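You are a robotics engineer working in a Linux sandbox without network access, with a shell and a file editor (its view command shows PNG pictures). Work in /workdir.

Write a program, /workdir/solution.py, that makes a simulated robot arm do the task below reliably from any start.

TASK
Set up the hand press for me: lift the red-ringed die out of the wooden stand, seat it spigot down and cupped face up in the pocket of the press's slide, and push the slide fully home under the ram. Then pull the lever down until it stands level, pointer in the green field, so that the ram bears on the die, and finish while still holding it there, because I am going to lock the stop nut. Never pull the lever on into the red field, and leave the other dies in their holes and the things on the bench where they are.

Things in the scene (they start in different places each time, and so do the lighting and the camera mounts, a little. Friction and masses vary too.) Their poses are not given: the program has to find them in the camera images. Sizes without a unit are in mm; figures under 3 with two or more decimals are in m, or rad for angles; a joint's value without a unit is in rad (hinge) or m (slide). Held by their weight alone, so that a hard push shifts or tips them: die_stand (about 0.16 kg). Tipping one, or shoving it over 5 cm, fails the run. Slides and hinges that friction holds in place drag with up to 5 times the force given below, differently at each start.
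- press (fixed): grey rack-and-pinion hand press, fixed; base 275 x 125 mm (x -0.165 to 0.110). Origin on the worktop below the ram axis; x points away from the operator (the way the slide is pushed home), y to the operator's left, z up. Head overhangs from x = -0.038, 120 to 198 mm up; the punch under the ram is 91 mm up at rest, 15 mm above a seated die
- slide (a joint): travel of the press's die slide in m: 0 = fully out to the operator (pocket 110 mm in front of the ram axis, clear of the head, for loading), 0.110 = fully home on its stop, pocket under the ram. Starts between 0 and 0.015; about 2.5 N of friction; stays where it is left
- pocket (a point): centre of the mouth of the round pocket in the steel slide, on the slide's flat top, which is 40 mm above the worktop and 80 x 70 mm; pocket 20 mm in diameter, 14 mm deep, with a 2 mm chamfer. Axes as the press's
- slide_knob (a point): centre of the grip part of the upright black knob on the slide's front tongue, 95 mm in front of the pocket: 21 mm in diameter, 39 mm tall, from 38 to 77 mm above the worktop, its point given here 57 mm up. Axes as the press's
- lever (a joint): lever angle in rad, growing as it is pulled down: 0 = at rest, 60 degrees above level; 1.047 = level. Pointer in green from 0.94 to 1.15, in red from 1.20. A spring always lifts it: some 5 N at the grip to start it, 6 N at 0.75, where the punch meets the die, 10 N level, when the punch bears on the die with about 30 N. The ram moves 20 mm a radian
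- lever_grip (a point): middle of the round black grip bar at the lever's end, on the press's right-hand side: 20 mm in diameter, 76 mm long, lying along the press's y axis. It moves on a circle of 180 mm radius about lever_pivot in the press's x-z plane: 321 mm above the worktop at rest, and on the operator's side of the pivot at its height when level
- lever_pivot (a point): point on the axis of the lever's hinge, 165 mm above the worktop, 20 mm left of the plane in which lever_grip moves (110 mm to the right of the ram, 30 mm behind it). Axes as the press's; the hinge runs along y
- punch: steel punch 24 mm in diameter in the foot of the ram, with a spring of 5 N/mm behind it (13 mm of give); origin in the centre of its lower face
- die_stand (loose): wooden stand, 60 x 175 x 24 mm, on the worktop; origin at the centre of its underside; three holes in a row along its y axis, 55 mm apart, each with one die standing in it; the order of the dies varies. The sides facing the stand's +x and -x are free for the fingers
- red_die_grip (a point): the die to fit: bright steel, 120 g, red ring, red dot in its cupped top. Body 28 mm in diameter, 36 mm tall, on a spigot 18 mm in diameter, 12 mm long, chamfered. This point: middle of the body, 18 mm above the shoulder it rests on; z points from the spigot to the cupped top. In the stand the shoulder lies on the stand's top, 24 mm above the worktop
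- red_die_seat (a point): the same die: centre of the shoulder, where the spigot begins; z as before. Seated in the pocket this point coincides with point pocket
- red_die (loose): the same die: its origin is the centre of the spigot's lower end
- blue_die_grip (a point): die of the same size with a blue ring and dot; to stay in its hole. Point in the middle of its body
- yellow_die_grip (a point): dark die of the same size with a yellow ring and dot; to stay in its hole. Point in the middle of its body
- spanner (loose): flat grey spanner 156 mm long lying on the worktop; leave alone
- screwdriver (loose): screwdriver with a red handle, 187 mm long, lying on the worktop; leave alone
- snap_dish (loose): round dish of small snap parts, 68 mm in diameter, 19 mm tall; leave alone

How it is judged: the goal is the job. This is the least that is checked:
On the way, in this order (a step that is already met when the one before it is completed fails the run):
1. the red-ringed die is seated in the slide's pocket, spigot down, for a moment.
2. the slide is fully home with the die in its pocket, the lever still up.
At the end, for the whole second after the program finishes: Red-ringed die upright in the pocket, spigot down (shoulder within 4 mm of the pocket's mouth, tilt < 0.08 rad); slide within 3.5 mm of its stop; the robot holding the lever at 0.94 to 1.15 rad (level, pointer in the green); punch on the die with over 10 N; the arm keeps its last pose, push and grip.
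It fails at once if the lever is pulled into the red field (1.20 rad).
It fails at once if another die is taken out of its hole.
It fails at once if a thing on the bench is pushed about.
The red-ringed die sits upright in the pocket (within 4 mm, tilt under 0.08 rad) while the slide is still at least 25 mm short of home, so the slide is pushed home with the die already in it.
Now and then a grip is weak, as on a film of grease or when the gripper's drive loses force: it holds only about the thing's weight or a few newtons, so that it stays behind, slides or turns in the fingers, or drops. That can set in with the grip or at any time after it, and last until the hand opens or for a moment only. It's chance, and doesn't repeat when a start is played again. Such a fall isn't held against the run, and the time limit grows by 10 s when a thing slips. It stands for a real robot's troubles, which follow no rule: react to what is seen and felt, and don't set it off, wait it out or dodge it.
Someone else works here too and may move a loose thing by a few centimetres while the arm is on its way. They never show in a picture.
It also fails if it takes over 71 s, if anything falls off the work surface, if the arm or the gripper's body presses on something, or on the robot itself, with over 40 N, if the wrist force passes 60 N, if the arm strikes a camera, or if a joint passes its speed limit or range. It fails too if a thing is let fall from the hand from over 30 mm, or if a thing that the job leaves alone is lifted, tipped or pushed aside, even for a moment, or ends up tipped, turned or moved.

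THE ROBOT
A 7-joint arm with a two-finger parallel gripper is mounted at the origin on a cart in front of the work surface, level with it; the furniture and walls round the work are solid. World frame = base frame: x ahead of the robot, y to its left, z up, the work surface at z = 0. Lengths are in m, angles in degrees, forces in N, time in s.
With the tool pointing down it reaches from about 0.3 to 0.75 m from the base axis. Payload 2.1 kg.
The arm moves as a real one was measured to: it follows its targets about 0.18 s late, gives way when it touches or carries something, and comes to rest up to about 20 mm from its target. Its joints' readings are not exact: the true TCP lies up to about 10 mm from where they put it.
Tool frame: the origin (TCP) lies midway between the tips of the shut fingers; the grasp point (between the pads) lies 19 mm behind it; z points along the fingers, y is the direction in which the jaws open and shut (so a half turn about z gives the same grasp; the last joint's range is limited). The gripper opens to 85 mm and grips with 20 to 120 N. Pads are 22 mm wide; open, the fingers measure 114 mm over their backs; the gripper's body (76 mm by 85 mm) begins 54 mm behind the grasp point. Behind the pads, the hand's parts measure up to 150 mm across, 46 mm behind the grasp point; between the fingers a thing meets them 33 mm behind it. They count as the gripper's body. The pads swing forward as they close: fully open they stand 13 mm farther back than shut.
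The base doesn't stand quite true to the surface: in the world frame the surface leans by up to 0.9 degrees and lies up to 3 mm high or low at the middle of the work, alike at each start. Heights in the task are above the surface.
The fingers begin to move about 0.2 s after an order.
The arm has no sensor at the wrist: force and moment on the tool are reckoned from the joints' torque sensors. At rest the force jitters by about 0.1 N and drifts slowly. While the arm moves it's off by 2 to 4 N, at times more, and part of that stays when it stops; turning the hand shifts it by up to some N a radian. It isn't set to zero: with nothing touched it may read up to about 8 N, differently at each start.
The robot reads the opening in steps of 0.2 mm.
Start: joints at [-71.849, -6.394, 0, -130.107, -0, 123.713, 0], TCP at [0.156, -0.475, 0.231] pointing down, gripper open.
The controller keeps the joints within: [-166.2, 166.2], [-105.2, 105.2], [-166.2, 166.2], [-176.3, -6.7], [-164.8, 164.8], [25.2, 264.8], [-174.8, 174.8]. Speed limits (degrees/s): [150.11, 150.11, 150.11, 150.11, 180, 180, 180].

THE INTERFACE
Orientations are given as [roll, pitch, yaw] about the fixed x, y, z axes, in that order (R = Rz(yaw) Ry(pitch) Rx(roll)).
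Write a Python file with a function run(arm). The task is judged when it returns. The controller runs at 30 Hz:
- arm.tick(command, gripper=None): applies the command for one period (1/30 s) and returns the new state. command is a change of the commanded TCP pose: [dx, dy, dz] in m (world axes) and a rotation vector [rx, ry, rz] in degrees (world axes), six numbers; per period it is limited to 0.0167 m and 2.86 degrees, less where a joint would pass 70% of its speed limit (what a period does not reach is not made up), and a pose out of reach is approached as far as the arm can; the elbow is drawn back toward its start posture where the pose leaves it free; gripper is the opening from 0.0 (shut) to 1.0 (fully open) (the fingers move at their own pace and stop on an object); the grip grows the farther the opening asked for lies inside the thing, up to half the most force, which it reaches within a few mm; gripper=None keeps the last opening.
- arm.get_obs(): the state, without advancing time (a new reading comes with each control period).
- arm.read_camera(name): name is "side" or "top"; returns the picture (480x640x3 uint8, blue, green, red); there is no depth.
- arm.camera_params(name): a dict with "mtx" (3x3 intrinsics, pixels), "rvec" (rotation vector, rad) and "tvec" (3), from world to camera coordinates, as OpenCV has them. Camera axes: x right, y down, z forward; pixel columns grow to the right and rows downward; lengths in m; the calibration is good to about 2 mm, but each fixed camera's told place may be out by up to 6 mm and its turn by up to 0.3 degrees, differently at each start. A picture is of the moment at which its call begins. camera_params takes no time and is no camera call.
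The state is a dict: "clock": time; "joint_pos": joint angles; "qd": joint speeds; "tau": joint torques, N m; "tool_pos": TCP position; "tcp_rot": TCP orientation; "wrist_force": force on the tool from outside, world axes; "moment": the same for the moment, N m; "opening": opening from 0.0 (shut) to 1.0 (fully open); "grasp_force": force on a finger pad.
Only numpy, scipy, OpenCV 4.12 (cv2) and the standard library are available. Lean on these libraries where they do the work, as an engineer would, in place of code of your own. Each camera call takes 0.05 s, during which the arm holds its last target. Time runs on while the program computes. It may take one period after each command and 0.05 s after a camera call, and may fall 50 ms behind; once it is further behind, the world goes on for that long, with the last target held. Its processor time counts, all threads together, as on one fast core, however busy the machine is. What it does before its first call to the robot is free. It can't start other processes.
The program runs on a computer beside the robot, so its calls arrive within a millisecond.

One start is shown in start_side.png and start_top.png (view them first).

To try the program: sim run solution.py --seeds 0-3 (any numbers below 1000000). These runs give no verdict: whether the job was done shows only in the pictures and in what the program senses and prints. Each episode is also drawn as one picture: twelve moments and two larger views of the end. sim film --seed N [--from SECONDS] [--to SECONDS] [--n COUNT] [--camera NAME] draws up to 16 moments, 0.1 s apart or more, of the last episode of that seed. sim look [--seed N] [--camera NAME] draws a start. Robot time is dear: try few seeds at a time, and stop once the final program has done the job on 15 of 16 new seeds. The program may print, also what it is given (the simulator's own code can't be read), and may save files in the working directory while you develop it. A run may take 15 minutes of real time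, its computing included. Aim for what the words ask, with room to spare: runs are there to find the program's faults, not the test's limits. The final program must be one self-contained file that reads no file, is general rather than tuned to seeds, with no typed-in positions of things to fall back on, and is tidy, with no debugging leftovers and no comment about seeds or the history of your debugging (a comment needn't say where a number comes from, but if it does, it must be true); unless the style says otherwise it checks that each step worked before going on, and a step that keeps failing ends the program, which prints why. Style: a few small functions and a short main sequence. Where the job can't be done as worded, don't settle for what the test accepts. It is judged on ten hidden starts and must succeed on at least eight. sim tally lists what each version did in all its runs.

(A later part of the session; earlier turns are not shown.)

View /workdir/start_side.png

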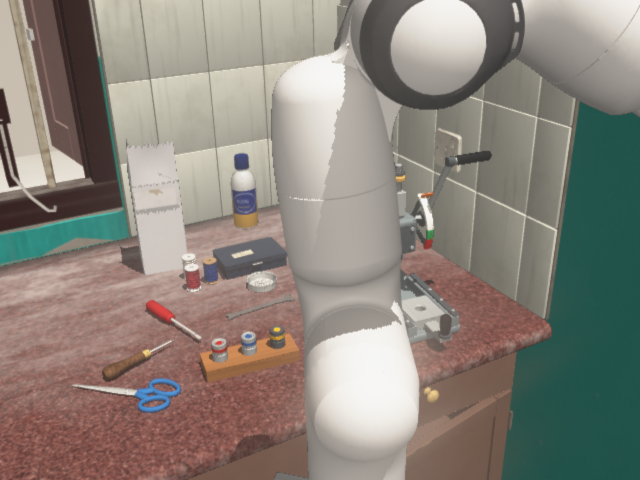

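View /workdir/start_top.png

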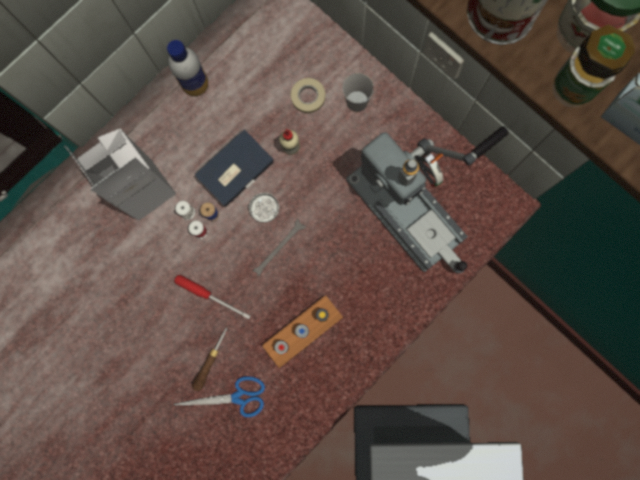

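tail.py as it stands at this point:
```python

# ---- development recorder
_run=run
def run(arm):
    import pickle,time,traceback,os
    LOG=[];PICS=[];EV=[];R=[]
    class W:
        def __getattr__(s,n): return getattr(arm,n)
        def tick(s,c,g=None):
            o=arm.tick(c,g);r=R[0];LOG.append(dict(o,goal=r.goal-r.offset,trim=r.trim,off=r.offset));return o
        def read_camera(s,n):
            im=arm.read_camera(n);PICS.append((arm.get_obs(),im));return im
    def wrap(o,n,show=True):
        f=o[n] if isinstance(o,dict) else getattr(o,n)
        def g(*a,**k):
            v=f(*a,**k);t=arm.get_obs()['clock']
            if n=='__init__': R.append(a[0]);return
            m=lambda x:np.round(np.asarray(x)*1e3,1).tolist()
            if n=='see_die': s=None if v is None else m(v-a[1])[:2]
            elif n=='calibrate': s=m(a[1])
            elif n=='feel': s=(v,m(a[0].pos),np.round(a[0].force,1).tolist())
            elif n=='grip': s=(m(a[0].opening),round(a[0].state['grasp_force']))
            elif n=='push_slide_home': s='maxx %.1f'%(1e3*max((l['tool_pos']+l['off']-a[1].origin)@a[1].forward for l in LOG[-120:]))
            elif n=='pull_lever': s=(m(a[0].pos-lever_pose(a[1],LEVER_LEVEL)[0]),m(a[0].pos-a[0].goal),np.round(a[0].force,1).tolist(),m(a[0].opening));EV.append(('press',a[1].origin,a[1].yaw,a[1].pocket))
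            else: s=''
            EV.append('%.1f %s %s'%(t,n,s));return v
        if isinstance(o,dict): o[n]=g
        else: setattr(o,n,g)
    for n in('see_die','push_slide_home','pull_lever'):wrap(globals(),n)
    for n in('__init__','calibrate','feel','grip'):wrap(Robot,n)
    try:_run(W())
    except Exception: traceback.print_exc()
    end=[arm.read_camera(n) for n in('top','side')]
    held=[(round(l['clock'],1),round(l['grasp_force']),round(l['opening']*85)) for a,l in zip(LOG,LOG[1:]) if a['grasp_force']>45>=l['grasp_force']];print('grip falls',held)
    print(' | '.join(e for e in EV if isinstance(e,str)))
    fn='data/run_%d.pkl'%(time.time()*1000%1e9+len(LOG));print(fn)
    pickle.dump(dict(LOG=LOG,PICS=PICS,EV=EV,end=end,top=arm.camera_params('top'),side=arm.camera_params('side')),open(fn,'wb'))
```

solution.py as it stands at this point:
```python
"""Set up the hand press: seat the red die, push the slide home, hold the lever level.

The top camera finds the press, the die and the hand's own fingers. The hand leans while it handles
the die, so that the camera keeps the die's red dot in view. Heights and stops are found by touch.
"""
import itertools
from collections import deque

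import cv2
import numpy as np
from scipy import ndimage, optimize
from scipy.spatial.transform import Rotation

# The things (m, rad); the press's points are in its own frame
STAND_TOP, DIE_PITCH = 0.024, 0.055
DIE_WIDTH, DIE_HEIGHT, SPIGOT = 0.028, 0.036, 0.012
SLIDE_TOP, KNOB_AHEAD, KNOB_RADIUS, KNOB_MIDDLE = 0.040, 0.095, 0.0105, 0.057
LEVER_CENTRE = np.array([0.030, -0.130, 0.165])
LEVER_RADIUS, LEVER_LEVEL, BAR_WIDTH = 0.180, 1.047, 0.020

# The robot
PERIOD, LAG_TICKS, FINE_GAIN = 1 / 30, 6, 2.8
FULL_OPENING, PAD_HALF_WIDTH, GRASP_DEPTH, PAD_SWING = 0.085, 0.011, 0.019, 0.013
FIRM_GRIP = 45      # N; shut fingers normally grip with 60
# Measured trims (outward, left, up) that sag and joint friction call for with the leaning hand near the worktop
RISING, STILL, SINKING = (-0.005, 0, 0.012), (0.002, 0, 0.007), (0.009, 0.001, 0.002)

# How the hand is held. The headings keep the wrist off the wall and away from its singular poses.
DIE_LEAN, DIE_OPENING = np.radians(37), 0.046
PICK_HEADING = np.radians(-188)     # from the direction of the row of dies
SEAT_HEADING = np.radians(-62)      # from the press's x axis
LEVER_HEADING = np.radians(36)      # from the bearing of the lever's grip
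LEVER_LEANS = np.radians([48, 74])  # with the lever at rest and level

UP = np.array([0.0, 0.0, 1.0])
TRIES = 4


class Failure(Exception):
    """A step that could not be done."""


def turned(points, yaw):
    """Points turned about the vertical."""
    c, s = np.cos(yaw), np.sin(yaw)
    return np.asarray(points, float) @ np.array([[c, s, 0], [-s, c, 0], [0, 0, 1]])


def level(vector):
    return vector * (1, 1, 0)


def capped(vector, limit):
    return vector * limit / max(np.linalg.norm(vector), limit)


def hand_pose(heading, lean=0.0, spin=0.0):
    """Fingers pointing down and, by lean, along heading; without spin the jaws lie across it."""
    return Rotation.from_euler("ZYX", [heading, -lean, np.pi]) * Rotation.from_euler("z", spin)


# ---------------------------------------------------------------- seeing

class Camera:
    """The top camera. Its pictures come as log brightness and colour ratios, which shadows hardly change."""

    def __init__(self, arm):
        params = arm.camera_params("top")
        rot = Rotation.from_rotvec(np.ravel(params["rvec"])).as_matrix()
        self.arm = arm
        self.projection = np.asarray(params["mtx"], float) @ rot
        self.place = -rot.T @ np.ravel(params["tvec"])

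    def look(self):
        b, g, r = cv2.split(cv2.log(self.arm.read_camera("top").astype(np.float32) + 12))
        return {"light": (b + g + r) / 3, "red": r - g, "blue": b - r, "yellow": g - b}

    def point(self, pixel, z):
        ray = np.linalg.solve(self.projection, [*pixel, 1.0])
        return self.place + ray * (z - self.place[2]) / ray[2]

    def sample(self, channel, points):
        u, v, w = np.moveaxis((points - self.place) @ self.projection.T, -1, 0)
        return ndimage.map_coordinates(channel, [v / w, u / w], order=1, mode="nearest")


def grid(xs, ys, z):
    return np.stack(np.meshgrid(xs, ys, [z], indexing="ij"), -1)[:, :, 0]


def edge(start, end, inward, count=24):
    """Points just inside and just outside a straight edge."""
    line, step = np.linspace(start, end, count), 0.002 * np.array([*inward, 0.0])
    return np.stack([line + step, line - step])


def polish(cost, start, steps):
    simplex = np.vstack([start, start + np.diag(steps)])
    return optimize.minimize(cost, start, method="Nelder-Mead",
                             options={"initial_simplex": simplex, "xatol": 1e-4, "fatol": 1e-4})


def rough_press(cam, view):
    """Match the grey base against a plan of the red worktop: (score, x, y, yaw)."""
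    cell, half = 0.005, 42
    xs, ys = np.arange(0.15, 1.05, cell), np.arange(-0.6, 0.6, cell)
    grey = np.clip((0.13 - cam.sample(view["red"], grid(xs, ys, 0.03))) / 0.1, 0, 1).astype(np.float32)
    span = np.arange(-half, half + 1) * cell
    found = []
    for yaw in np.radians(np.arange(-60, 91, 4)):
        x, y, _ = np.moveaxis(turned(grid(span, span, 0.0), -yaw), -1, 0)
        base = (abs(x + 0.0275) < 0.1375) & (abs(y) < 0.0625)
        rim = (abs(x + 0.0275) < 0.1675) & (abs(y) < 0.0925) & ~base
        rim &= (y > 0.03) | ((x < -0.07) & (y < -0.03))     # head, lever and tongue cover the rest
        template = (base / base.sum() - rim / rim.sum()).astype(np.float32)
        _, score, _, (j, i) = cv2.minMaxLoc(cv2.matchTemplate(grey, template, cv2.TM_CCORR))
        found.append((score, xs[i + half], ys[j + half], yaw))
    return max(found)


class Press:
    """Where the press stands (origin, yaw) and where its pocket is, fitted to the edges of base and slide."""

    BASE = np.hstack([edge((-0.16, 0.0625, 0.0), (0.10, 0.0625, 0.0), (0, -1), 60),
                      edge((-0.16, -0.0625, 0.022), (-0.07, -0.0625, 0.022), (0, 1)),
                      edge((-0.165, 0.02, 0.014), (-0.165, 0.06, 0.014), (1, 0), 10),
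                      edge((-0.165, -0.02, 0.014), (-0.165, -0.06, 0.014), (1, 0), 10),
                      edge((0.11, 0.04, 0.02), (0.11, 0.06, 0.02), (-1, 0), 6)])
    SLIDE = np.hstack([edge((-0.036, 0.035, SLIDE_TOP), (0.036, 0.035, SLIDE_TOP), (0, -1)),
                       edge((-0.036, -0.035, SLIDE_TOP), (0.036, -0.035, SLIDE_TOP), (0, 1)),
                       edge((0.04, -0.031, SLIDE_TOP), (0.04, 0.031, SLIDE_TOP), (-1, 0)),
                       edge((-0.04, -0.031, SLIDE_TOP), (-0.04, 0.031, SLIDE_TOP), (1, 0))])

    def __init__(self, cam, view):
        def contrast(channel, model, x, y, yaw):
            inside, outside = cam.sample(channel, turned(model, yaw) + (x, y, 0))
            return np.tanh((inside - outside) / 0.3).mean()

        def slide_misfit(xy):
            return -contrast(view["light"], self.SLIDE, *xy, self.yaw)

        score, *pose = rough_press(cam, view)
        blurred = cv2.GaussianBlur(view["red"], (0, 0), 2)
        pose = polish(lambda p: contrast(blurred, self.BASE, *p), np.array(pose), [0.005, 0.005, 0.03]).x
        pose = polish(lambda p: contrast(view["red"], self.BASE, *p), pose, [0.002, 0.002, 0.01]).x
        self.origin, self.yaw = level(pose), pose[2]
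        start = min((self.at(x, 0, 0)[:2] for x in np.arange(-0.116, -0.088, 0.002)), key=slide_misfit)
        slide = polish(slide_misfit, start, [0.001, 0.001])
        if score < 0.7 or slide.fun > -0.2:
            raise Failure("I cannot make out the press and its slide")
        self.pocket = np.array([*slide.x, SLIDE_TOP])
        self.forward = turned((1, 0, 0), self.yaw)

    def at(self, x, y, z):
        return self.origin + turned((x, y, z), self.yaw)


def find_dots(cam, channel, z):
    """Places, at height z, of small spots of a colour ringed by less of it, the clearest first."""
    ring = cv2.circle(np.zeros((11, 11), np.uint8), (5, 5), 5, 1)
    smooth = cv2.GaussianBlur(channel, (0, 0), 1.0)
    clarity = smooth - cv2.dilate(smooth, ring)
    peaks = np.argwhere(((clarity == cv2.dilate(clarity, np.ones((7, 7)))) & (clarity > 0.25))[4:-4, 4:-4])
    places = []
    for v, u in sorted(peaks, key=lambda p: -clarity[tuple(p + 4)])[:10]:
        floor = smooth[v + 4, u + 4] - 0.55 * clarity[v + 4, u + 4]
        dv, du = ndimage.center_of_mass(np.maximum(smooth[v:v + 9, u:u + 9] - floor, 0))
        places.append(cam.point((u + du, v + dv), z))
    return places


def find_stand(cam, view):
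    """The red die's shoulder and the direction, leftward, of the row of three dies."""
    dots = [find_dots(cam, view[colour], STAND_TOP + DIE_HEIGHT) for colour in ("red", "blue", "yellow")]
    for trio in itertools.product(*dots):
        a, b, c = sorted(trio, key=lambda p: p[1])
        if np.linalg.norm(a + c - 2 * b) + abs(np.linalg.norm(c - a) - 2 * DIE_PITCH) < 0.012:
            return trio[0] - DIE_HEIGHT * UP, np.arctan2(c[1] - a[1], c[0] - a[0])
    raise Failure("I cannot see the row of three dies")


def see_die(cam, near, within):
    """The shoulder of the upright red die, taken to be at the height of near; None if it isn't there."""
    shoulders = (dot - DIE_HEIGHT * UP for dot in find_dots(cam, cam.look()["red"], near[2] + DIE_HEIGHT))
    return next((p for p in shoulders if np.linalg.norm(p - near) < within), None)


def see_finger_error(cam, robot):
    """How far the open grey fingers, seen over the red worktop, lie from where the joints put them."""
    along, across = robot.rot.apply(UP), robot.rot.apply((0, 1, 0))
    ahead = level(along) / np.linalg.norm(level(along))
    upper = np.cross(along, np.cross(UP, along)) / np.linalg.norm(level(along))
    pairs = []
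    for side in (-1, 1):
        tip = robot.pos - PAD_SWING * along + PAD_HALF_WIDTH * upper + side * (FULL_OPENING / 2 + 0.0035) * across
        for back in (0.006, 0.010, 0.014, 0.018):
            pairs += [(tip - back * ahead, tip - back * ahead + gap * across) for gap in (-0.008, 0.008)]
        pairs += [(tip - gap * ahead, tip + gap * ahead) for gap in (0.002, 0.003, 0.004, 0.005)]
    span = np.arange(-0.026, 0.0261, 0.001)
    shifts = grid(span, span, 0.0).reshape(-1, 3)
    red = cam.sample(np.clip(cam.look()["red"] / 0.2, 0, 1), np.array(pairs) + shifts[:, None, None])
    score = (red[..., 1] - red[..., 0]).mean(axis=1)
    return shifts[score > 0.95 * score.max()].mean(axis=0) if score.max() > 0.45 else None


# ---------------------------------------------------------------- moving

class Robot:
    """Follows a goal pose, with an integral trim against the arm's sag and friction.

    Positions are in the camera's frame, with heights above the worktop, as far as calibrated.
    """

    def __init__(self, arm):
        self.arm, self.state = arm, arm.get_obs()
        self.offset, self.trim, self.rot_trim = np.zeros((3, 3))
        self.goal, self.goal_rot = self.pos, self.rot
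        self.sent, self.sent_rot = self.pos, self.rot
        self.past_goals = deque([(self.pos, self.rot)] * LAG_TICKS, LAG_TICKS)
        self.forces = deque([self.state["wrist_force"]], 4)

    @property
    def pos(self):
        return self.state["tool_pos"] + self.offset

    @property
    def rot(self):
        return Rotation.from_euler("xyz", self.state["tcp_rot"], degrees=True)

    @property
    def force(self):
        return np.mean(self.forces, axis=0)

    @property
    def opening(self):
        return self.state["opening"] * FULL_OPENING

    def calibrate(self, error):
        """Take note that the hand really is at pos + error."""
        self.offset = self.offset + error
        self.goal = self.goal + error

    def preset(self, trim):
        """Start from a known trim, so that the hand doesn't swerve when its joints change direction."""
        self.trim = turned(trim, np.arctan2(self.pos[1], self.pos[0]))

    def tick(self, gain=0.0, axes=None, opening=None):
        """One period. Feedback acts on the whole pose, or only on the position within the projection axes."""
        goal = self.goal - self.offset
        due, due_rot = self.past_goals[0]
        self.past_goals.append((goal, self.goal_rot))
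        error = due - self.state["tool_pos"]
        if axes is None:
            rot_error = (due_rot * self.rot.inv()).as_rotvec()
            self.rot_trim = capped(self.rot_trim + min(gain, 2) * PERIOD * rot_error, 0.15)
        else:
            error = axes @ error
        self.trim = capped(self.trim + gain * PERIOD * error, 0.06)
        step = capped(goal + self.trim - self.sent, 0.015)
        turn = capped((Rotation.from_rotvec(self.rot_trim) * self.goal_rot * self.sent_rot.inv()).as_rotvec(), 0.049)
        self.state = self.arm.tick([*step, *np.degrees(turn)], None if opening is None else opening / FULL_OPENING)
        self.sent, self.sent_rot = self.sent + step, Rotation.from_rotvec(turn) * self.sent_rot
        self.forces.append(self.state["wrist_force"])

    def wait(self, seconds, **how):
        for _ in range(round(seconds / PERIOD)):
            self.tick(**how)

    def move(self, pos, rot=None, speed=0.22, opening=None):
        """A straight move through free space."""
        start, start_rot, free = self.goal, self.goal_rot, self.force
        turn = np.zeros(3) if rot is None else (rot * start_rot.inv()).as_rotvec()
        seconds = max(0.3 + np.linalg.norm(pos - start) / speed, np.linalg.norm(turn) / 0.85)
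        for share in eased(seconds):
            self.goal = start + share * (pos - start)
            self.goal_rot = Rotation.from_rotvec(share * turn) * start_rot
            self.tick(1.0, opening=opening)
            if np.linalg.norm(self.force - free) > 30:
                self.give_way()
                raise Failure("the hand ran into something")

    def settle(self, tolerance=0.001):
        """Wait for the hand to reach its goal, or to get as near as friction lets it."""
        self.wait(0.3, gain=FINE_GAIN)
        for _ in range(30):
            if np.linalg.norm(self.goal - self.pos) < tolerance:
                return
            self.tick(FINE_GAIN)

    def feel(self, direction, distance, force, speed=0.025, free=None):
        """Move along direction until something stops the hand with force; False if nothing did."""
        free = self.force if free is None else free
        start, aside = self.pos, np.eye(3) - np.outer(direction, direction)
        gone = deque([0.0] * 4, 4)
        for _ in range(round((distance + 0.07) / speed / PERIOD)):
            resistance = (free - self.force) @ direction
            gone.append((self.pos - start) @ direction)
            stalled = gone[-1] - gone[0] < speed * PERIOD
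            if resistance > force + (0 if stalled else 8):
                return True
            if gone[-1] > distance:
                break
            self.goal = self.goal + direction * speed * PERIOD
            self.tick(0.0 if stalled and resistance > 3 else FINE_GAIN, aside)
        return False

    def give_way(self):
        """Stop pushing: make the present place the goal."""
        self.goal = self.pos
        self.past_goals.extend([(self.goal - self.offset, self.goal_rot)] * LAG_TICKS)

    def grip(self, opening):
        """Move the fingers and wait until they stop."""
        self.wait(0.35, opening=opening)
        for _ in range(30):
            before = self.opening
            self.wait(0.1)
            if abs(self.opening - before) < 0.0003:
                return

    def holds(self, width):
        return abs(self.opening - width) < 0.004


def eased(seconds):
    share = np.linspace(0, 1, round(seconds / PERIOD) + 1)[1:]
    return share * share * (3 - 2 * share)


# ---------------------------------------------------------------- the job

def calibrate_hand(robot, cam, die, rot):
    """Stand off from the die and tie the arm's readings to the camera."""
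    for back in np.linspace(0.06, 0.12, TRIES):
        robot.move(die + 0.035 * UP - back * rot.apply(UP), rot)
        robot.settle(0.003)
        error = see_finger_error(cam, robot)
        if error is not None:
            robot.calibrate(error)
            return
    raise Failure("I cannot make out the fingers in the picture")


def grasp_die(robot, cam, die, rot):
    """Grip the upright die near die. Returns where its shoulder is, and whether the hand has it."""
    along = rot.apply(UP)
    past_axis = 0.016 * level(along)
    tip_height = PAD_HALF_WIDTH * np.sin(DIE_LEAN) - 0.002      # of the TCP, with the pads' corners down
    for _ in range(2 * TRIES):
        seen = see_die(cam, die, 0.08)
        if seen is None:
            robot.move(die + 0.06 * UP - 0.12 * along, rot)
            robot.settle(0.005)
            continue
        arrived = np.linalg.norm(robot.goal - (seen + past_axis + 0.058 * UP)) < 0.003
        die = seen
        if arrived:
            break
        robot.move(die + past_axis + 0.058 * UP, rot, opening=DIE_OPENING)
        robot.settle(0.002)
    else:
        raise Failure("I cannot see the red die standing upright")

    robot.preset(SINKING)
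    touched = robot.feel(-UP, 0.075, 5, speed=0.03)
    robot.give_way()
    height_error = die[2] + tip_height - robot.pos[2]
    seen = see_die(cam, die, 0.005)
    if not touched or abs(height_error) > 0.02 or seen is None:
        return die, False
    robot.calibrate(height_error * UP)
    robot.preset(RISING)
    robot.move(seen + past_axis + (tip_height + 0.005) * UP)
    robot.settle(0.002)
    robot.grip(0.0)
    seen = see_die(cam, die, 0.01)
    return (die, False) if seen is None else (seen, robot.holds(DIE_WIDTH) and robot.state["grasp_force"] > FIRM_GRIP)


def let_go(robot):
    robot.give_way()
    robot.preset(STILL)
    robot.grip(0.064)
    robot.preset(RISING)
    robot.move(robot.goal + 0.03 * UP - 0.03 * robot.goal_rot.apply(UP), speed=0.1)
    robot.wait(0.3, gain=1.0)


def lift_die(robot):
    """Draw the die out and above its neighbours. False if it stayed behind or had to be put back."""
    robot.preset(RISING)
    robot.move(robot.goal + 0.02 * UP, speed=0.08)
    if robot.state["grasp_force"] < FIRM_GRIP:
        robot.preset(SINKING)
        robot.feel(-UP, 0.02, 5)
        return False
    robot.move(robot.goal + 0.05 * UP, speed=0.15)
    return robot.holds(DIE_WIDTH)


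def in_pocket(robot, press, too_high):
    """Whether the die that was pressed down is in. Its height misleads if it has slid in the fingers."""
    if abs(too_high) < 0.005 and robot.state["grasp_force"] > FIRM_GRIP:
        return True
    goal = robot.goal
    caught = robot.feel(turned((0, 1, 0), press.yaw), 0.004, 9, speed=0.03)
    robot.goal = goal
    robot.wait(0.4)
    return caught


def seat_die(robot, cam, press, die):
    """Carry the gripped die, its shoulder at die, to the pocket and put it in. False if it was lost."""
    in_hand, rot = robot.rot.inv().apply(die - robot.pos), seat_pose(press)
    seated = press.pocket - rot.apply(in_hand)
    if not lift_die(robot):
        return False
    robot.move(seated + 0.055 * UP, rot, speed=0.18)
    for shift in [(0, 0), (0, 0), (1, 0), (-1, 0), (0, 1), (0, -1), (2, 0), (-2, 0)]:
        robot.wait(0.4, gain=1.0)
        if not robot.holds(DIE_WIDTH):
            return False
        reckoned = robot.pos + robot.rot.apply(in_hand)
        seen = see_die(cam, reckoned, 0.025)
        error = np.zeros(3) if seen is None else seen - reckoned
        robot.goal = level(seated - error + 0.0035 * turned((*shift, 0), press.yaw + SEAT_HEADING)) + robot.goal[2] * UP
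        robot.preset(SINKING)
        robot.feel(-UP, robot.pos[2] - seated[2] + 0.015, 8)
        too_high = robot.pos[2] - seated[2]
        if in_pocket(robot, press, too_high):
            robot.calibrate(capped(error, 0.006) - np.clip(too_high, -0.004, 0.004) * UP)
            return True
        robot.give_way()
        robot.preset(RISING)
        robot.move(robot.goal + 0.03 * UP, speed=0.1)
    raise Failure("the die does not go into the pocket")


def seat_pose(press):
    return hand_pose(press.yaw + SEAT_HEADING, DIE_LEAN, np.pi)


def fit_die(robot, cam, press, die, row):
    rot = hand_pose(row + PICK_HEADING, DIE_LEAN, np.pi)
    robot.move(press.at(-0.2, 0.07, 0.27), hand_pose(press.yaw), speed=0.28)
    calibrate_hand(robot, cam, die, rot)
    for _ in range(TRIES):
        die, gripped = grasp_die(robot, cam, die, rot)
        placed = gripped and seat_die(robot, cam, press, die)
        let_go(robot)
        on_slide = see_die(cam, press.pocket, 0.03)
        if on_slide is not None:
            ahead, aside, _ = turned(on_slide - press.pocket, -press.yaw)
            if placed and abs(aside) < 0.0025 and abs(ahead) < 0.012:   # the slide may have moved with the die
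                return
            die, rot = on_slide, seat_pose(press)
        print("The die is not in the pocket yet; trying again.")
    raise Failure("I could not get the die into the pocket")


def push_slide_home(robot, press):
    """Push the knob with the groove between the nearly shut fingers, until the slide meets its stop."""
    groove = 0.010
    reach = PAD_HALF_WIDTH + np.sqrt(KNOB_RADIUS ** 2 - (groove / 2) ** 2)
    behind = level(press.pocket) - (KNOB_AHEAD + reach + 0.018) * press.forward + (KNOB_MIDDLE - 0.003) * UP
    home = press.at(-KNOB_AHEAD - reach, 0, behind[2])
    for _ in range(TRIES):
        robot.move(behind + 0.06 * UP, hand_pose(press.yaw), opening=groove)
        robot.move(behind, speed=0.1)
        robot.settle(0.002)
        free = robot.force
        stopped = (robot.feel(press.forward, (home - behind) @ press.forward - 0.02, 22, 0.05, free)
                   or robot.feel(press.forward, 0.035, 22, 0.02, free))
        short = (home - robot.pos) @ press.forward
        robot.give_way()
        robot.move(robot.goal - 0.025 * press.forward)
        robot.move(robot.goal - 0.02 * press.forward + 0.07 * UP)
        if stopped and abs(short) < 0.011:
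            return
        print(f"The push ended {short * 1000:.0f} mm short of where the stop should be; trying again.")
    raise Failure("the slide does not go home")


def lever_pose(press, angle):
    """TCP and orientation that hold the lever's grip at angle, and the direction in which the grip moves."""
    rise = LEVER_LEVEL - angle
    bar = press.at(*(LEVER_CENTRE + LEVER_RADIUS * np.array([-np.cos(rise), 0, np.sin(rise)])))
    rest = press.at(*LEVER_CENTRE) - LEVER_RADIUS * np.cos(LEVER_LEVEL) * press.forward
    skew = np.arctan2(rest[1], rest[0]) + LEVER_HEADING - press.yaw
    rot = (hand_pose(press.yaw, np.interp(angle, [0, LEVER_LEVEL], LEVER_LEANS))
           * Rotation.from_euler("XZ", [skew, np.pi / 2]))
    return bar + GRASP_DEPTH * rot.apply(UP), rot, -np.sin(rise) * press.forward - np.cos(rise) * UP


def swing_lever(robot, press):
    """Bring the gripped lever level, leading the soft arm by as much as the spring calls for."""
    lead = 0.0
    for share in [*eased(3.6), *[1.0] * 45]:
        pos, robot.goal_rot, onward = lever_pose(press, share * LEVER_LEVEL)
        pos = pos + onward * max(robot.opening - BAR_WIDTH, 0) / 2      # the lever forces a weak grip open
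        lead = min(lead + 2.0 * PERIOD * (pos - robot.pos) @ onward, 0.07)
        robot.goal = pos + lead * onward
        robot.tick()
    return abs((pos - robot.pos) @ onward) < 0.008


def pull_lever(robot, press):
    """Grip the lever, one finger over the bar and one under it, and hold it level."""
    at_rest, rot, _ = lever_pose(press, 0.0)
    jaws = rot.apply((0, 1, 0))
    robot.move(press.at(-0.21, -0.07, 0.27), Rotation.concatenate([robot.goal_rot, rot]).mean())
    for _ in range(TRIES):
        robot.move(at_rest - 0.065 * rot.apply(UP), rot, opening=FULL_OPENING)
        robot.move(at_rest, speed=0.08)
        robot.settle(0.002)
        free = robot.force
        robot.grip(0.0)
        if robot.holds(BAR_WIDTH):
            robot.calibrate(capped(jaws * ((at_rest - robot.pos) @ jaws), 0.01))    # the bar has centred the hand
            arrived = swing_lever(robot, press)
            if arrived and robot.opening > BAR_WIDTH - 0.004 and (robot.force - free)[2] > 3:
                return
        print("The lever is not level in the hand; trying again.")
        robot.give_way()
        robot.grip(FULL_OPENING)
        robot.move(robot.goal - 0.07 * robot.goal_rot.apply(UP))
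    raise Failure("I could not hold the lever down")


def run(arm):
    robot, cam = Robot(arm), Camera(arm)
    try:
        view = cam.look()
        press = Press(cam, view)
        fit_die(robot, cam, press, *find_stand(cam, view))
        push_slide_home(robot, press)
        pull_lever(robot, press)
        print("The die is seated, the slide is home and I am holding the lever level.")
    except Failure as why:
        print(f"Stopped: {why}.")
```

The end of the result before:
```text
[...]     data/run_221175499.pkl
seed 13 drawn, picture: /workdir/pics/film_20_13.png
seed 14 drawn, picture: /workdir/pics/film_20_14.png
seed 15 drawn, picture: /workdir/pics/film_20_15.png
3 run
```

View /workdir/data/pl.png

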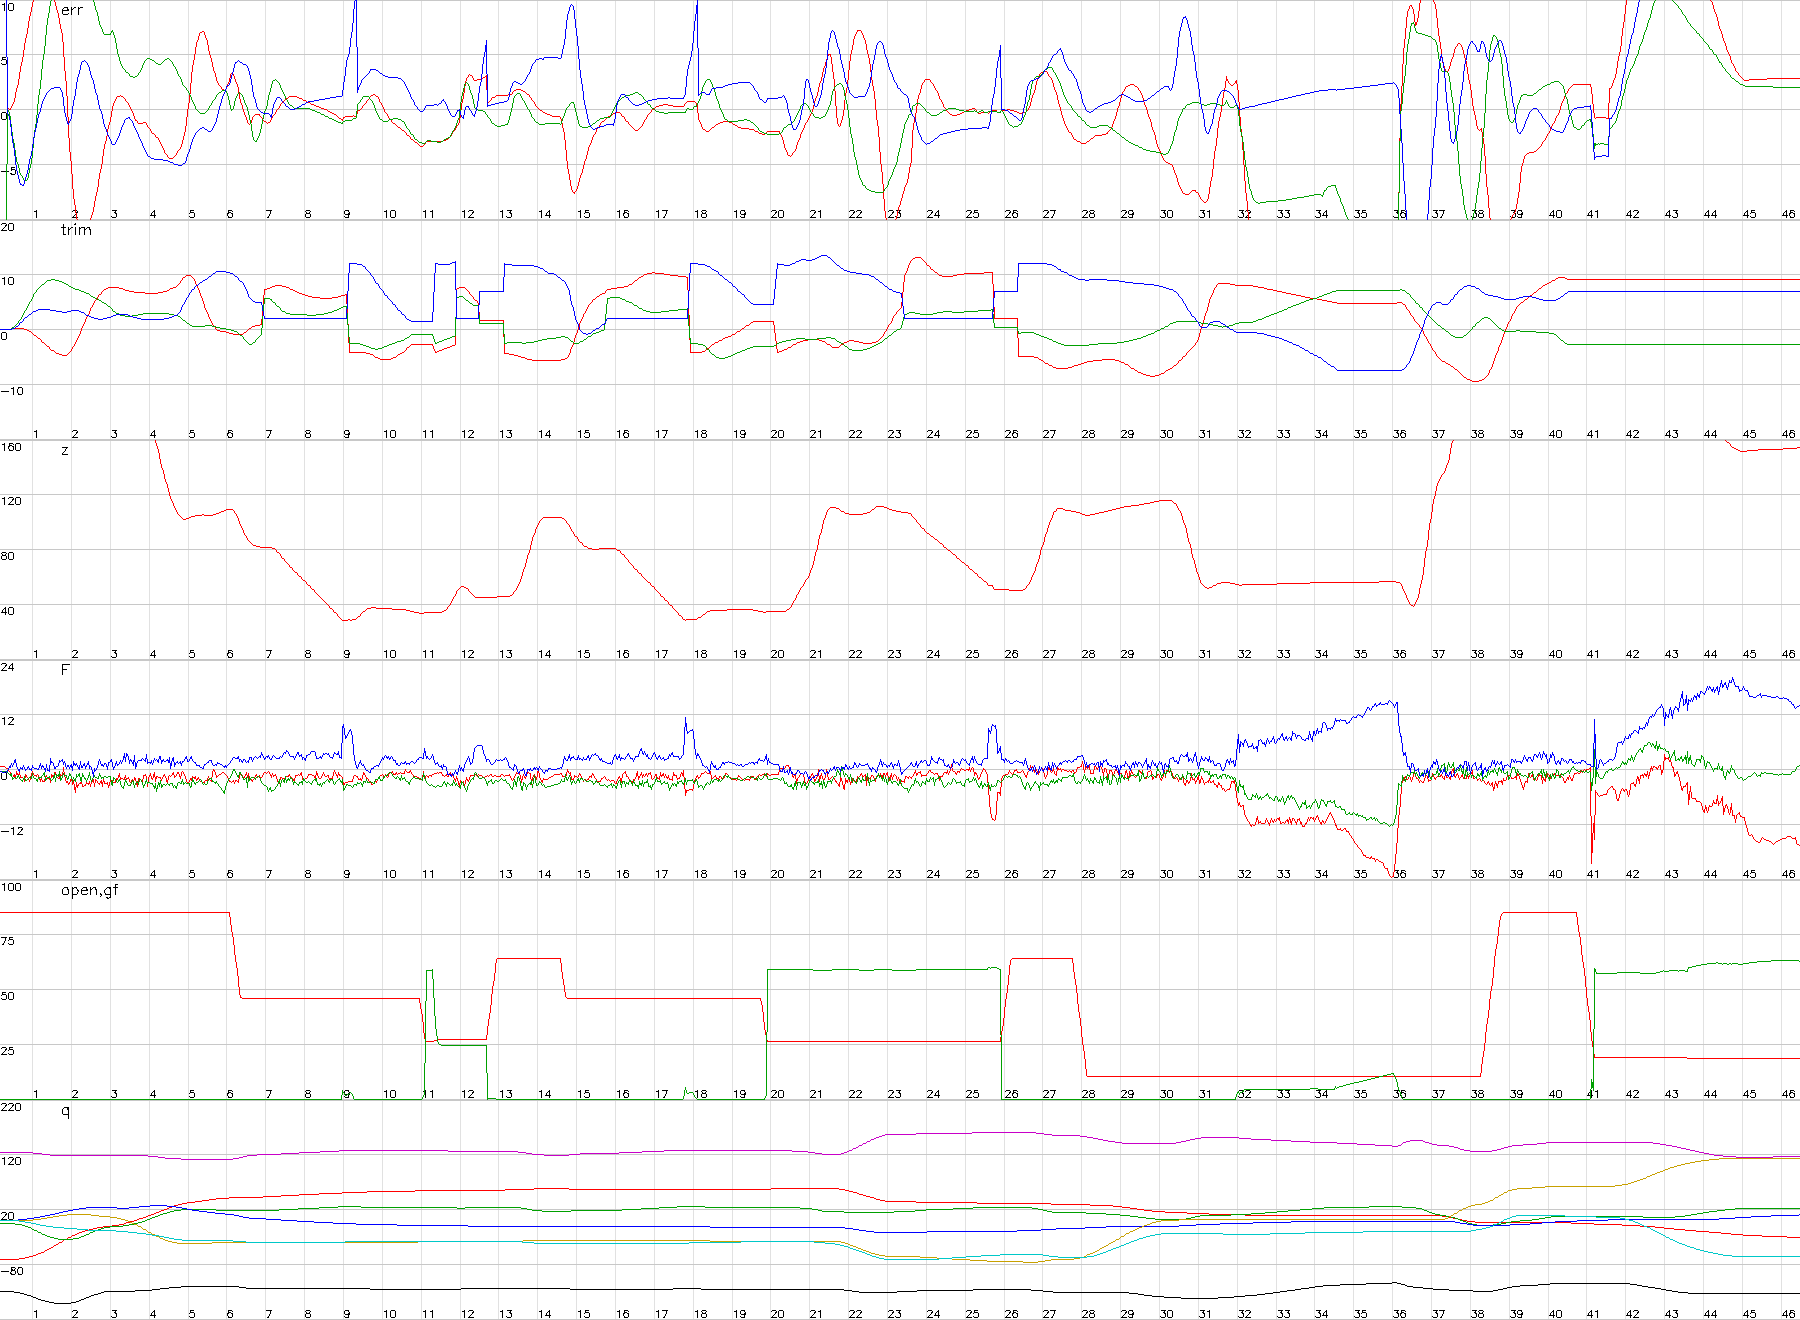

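```bash
cd /workdir; python3 - <<'E'
s=open('solution.py').read()
def rep(a,b):
    global s
    assert a in s,a
    s=s.replace(a,b)
rep('''    robot.move(seen + past_axis + (tip_height + 0.005) * UP)
    robot.settle(0.002)
''','''    robot.move(seen + past_axis + (tip_height + 0.003) * UP)
    robot.wait(0.1)
    robot.preset(STILL)
''')
rep("self.tick(0.0 if stalled and resistance > 3 else FINE_GAIN, aside)","self.tick(FINE_GAIN if resistance < (3 if stalled else 5) else 0.0, aside)")
rep('''        robot.give_way()
        robot.move(robot.goal - 0.025 * press.forward)
''','''        robot.give_way()
        robot.preset(RISING)
        robot.move(robot.goal - 0.025 * press.forward)
''')
rep('''        too_high = robot.pos[2] - seated[2]
''','''        if not robot.holds(DIE_WIDTH):
            return False
        too_high = robot.pos[2] - seated[2]
''')
i=s.index('def swing_lever');j=s.index('def pull_lever')
s=s[:i]+'''def swing_lever(robot, press):
    """Bring the gripped lever level, leading the soft arm by as much as the spring calls for."""
    lead, path = 0.0, deque([robot.pos] * LAG_TICKS, LAG_TICKS)
    robot.preset(STILL)
    for share in [*eased(3.6), *[1.0] * 45]:
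        pos, robot.goal_rot, onward = lever_pose(press, share * LEVER_LEVEL)
        path.append(pos + onward * max(robot.opening - BAR_WIDTH, 0) / 2)   # the lever forces a weak grip open
        behind = (path[0] - robot.pos) @ onward
        lead = min(lead + 2.0 * PERIOD * behind, 0.07)
        robot.goal = path[-1] + lead * onward
        robot.tick()
    return abs(behind) < 0.01


'''+s[j:]
open('solution.py','w').write(s)
t=open('tail.py').read()
t=t.replace("    try:_run(W())","    side0=arm.read_camera('side')\n    try:_run(W())").replace("end=end,","end=end,side0=side0,")
open('tail.py','w').write(t)
E
cat solution.py tail.py > dbg.py; sim run dbg.py --seeds 20,23,25,45,46,60
```

```text
seed 20: ran (39.6 s, 0.12 s of it while the program computed)
  peaks (forces smoothed over 0.04 s; joint_speed as a share of its limit): {'wrist_N': 25.31, 'joint_speed': 0.3}
  printed:
    The die is seated, the slide is home and I am holding the lever level.
    grip falls [(16.3, 0, 30)]
    5.8 calibrate [-10.2, -10.9, 0.0] | 5.8 see_die [0.2, -0.6] | 7.4 see_die [-0.3, 0.4] | 9.5 feel (True, [419.9, 208.6, 28.1], [2.2, -5.6, 8.8]) | 9.6 see_die [1.2, -0.4] | 9.6 calibrate [0.0, 0.0, 0.5] | 10.5 grip (26.2, 59) | 10.5 see_die [2.0, -0.0] | 13.8 see_die [5.0, 1.5] | 16.1 feel (True, [577.1, 39.7, 54.1], [-0.1, -6.0, 10.7]) | 16.1 calibrate [5.0, 1.5, -2.1] | 16.7 grip (64.0, 0) | 17.9 see_die [-0.3, -0.4] | 24.4 feel (False, [549.4, 25.8, 55.1], [-5.9, -9.5, 4.1]) | 26.7 feel (True, [563.8, 36.8, 56.1], [-19.1, -19.0, 10.8]) | 27.8 push_slide_home maxx -116.0 | 33.1 grip (18.9, 58) | 33.1 calibrate [1.1, 0.8, 1.5] | 38.2 pull_lever ([0.9, 1.9, -1.5], [0.9, 1.9, 41.3], [-11.5, -0.8, 13.4], 18.7)
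    data/run_221386024.pkl
seed 23: ran (40.48 s, 0.23 s of it while the program computed)
  peaks (forces smoothed over 0.04 s; joint_speed as a share of its limit): {'wrist_N': 25.29, 'joint_speed': 0.27}
  printed:
    The die is seated, the slide is home and I am holding the lever level.
    grip falls [(17.1, 0, 30)]
    5.9 calibrate [-6.7, -4.2, 0.0] | 6.0 see_die [0.1, 0.2] | 7.5 see_die [0.0, -0.0] | 9.6 feel (True, [402.4, 305.9, 28.1], [-10.3, -1.9, 5.5]) | 9.7 see_die [0.3, -0.2] | 9.7 calibrate [0.0, 0.0, 0.5] | 10.6 grip (26.2, 59) | 10.6 see_die [1.5, 0.7] | 14.2 see_die [0.4, 0.7] | 16.9 feel (True, [604.6, 72.3, 55.5], [-10.9, -2.7, 6.3]) | 16.9 calibrate [0.4, 0.7, -3.2] | 17.5 grip (64.0, 0) | 18.7 see_die [1.5, 1.0] | 24.9 feel (False, [563.9, 61.1, 54.9], [-11.5, 0.6, 3.0]) | 27.6 feel (True, [579.8, 69.7, 54.7], [-28.6, -7.4, 9.1]) | 28.6 push_slide_home maxx -116.7 | 33.9 grip (18.9, 58) | 33.9 calibrate [1.9, 1.1, 2.4] | 39.0 pull_lever ([0.2, 1.3, -1.5], [0.2, 1.3, 39.9], [-15.7, -0.1, 18.2], 18.7)
    data/run_221407632.pkl
seed 25: ran (40.37 s, 0.08 s of it while the program computed)
  peaks (forces smoothed over 0.04 s; joint_speed as a share of its limit): {'wrist_N': 25.57, 'joint_speed': 0.31}
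  printed:
    The die is seated, the slide is home and I am holding the lever level.
    grip falls [(16.7, 0, 30)]
    5.8 calibrate [-13.5, -3.5, 0.0] | 5.9 see_die [0.1, -0.2] | 7.0 see_die [-0.6, -0.1] | 9.1 feel (True, [387.3, 316.6, 27.7], [0.3, -1.1, 6.3]) | 9.2 see_die [0.6, 0.1] | 9.2 calibrate [0.0, 0.0, 0.9] | 10.1 grip (26.2, 59) | 10.2 see_die [0.9, 0.2] | 14.1 see_die [4.4, 3.6] | 16.5 feel (True, [559.9, 9.4, 53.7], [-5.9, -0.8, 9.1]) | 16.5 calibrate [4.4, 3.6, -1.7] | 17.1 grip (64.0, 0) | 18.3 see_die [0.1, 0.6] | 24.9 feel (False, [533.7, -0.5, 54.7], [-5.0, -4.9, 3.7]) | 27.5 feel (True, [551.9, 11.9, 55.6], [-18.6, -14.4, 9.2]) | 28.5 push_slide_home maxx -113.5 | 33.9 grip (18.9, 58) | 33.9 calibrate [0.5, 0.4, 0.7] | 39.0 pull_lever ([0.4, 1.8, -1.5], [0.4, 1.8, 41.5], [-12.1, -2.9, 14.5], 18.7)
    data/run_221398992.pkl
seed 45: ran (39.93 s, 0.15 s of it while the program computed)
  peaks (forces smoothed over 0.04 s; joint_speed as a share of its limit): {'wrist_N': 24.86, 'joint_speed': 0.33}
  printed:
    The die is seated, the slide is home and I am holding the lever level.
    grip falls [(17.0, 0, 30)]
    6.1 calibrate [-3.4, -5.8, 0.0] | 6.2 see_die [-0.0, 0.0] | 7.3 see_die [-0.1, -0.1] | 9.4 feel (True, [408.2, 349.7, 28.3], [-3.0, -2.4, 5.9]) | 9.5 see_die [-0.1, 0.2] | 9.5 calibrate [0.0, 0.0, 0.3] | 10.4 grip (26.2, 59) | 10.4 see_die [1.9, 0.6] | 14.4 see_die [4.1, 0.7] | 16.8 feel (True, [611.3, 43.0, 54.1], [-8.0, -4.2, 7.4]) | 16.8 calibrate [4.1, 0.7, -1.8] | 17.4 grip (64.0, 0) | 18.6 see_die [-0.4, 0.2] | 25.3 feel (False, [582.2, 23.9, 57.9], [-12.5, -8.3, 4.9]) | 27.0 feel (True, [595.7, 36.5, 58.6], [-19.9, -14.8, 8.3]) | 28.0 push_slide_home maxx -116.3 | 33.4 grip (18.9, 58) | 33.4 calibrate [0.5, 0.5, 0.7] | 38.5 pull_lever ([0.5, 0.8, -1.1], [0.5, 0.8, 41.0], [-11.0, -3.6, 13.4], 18.7)
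    data/run_221388008.pkl
seed 46: ran (39.95 s)
  peaks (forces smoothed over 0.04 s; joint_speed as a share of its limit): {'wrist_N': 25.06, 'joint_speed': 0.31}
  printed:
    The die is seated, the slide is home and I am holding the lever level.
    grip falls [(17.0, 0, 30)]
    5.9 calibrate [-5.9, -6.6, 0.0] | 6.0 see_die [0.0, 0.0] | 7.4 see_die [-0.3, 0.2] | 9.6 feel (True, [390.9, 289.5, 27.6], [0.4, -2.0, 6.9]) | 9.6 see_die [0.3, -0.1] | 9.6 calibrate [0.0, 0.0, 1.0] | 10.5 grip (26.2, 59) | 10.6 see_die [2.1, 0.7] | 14.5 see_die [1.4, 3.4] | 16.8 feel (True, [630.1, 14.5, 55.5], [-6.0, -1.1, 10.4]) | 16.8 calibrate [1.4, 3.4, -3.3] | 17.4 grip (64.0, 0) | 18.6 see_die [-1.0, 0.3] | 24.9 feel (False, [592.6, -3.3, 57.9], [-6.0, -5.8, 5.3]) | 27.1 feel (True, [605.6, 7.3, 58.9], [-19.6, -13.9, 10.3]) | 28.1 push_slide_home maxx -118.0 | 33.5 grip (18.9, 58) | 33.5 calibrate [1.4, 1.1, 2.0] | 38.5 pull_lever ([0.8, 0.9, -1.2], [0.8, 0.9, 42.1], [-8.3, -2.0, 15.3], 18.7)
    data/run_221569761.pkl
seed 60: ran (41.07 s, 0.05 s of it while the program computed)
  peaks (forces smoothed over 0.04 s; joint_speed as a share of its limit): {'wrist_N': 26.81, 'joint_speed': 0.37}
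  printed:
    The die is seated, the slide is home and I am holding the lever level.
    grip falls [(17.6, 0, 30)]
    6.3 calibrate [-2.6, -3.2, 0.0] | 6.3 see_die [-0.3, -0.4] | 7.4 see_die [0.2, 0.4] | 9.6 feel (True, [393.8, 364.1, 28.0], [-3.7, 2.1, 4.0]) | 9.6 see_die [-0.0, -0.1] | 9.6 calibrate [0.0, 0.0, 0.6] | 10.6 grip (26.2, 59) | 10.6 see_die [0.9, 0.2] | 14.8 see_die [4.1, 3.2] | 17.3 feel (True, [604.9, 5.3, 54.2], [-8.9, 0.7, 5.2]) | 17.3 calibrate [4.1, 3.2, -2.0] | 17.9 grip (64.0, 0) | 19.2 see_die [0.4, 0.6] | 25.4 feel (False, [572.0, -17.1, 57.4], [-6.5, -1.2, 2.7]) | 28.1 feel (True, [585.2, -3.2, 58.6], [-19.0, -10.7, 9.4]) | 29.1 push_slide_home maxx -114.7 | 34.6 grip (18.9, 58) | 34.6 calibrate [-0.2, -0.2, -0.4] | 39.7 pull_lever ([0.5, 0.3, -1.4], [0.5, 0.3, 43.5], [-8.8, -1.4, 16.6], 18.7)
    data/run_221583850.pkl
seed 20 drawn, picture: /workdir/pics/film_26_20.png
seed 23 drawn, picture: /workdir/pics/film_26_23.png
seed 25 drawn, picture: /workdir/pics/film_26_25.png
seed 45 drawn, picture: /workdir/pics/film_26_45.png
seed 46 drawn, picture: /workdir/pics/film_26_46.png
seed 60 drawn, picture: /workdir/pics/film_26_60.png
6 run
```

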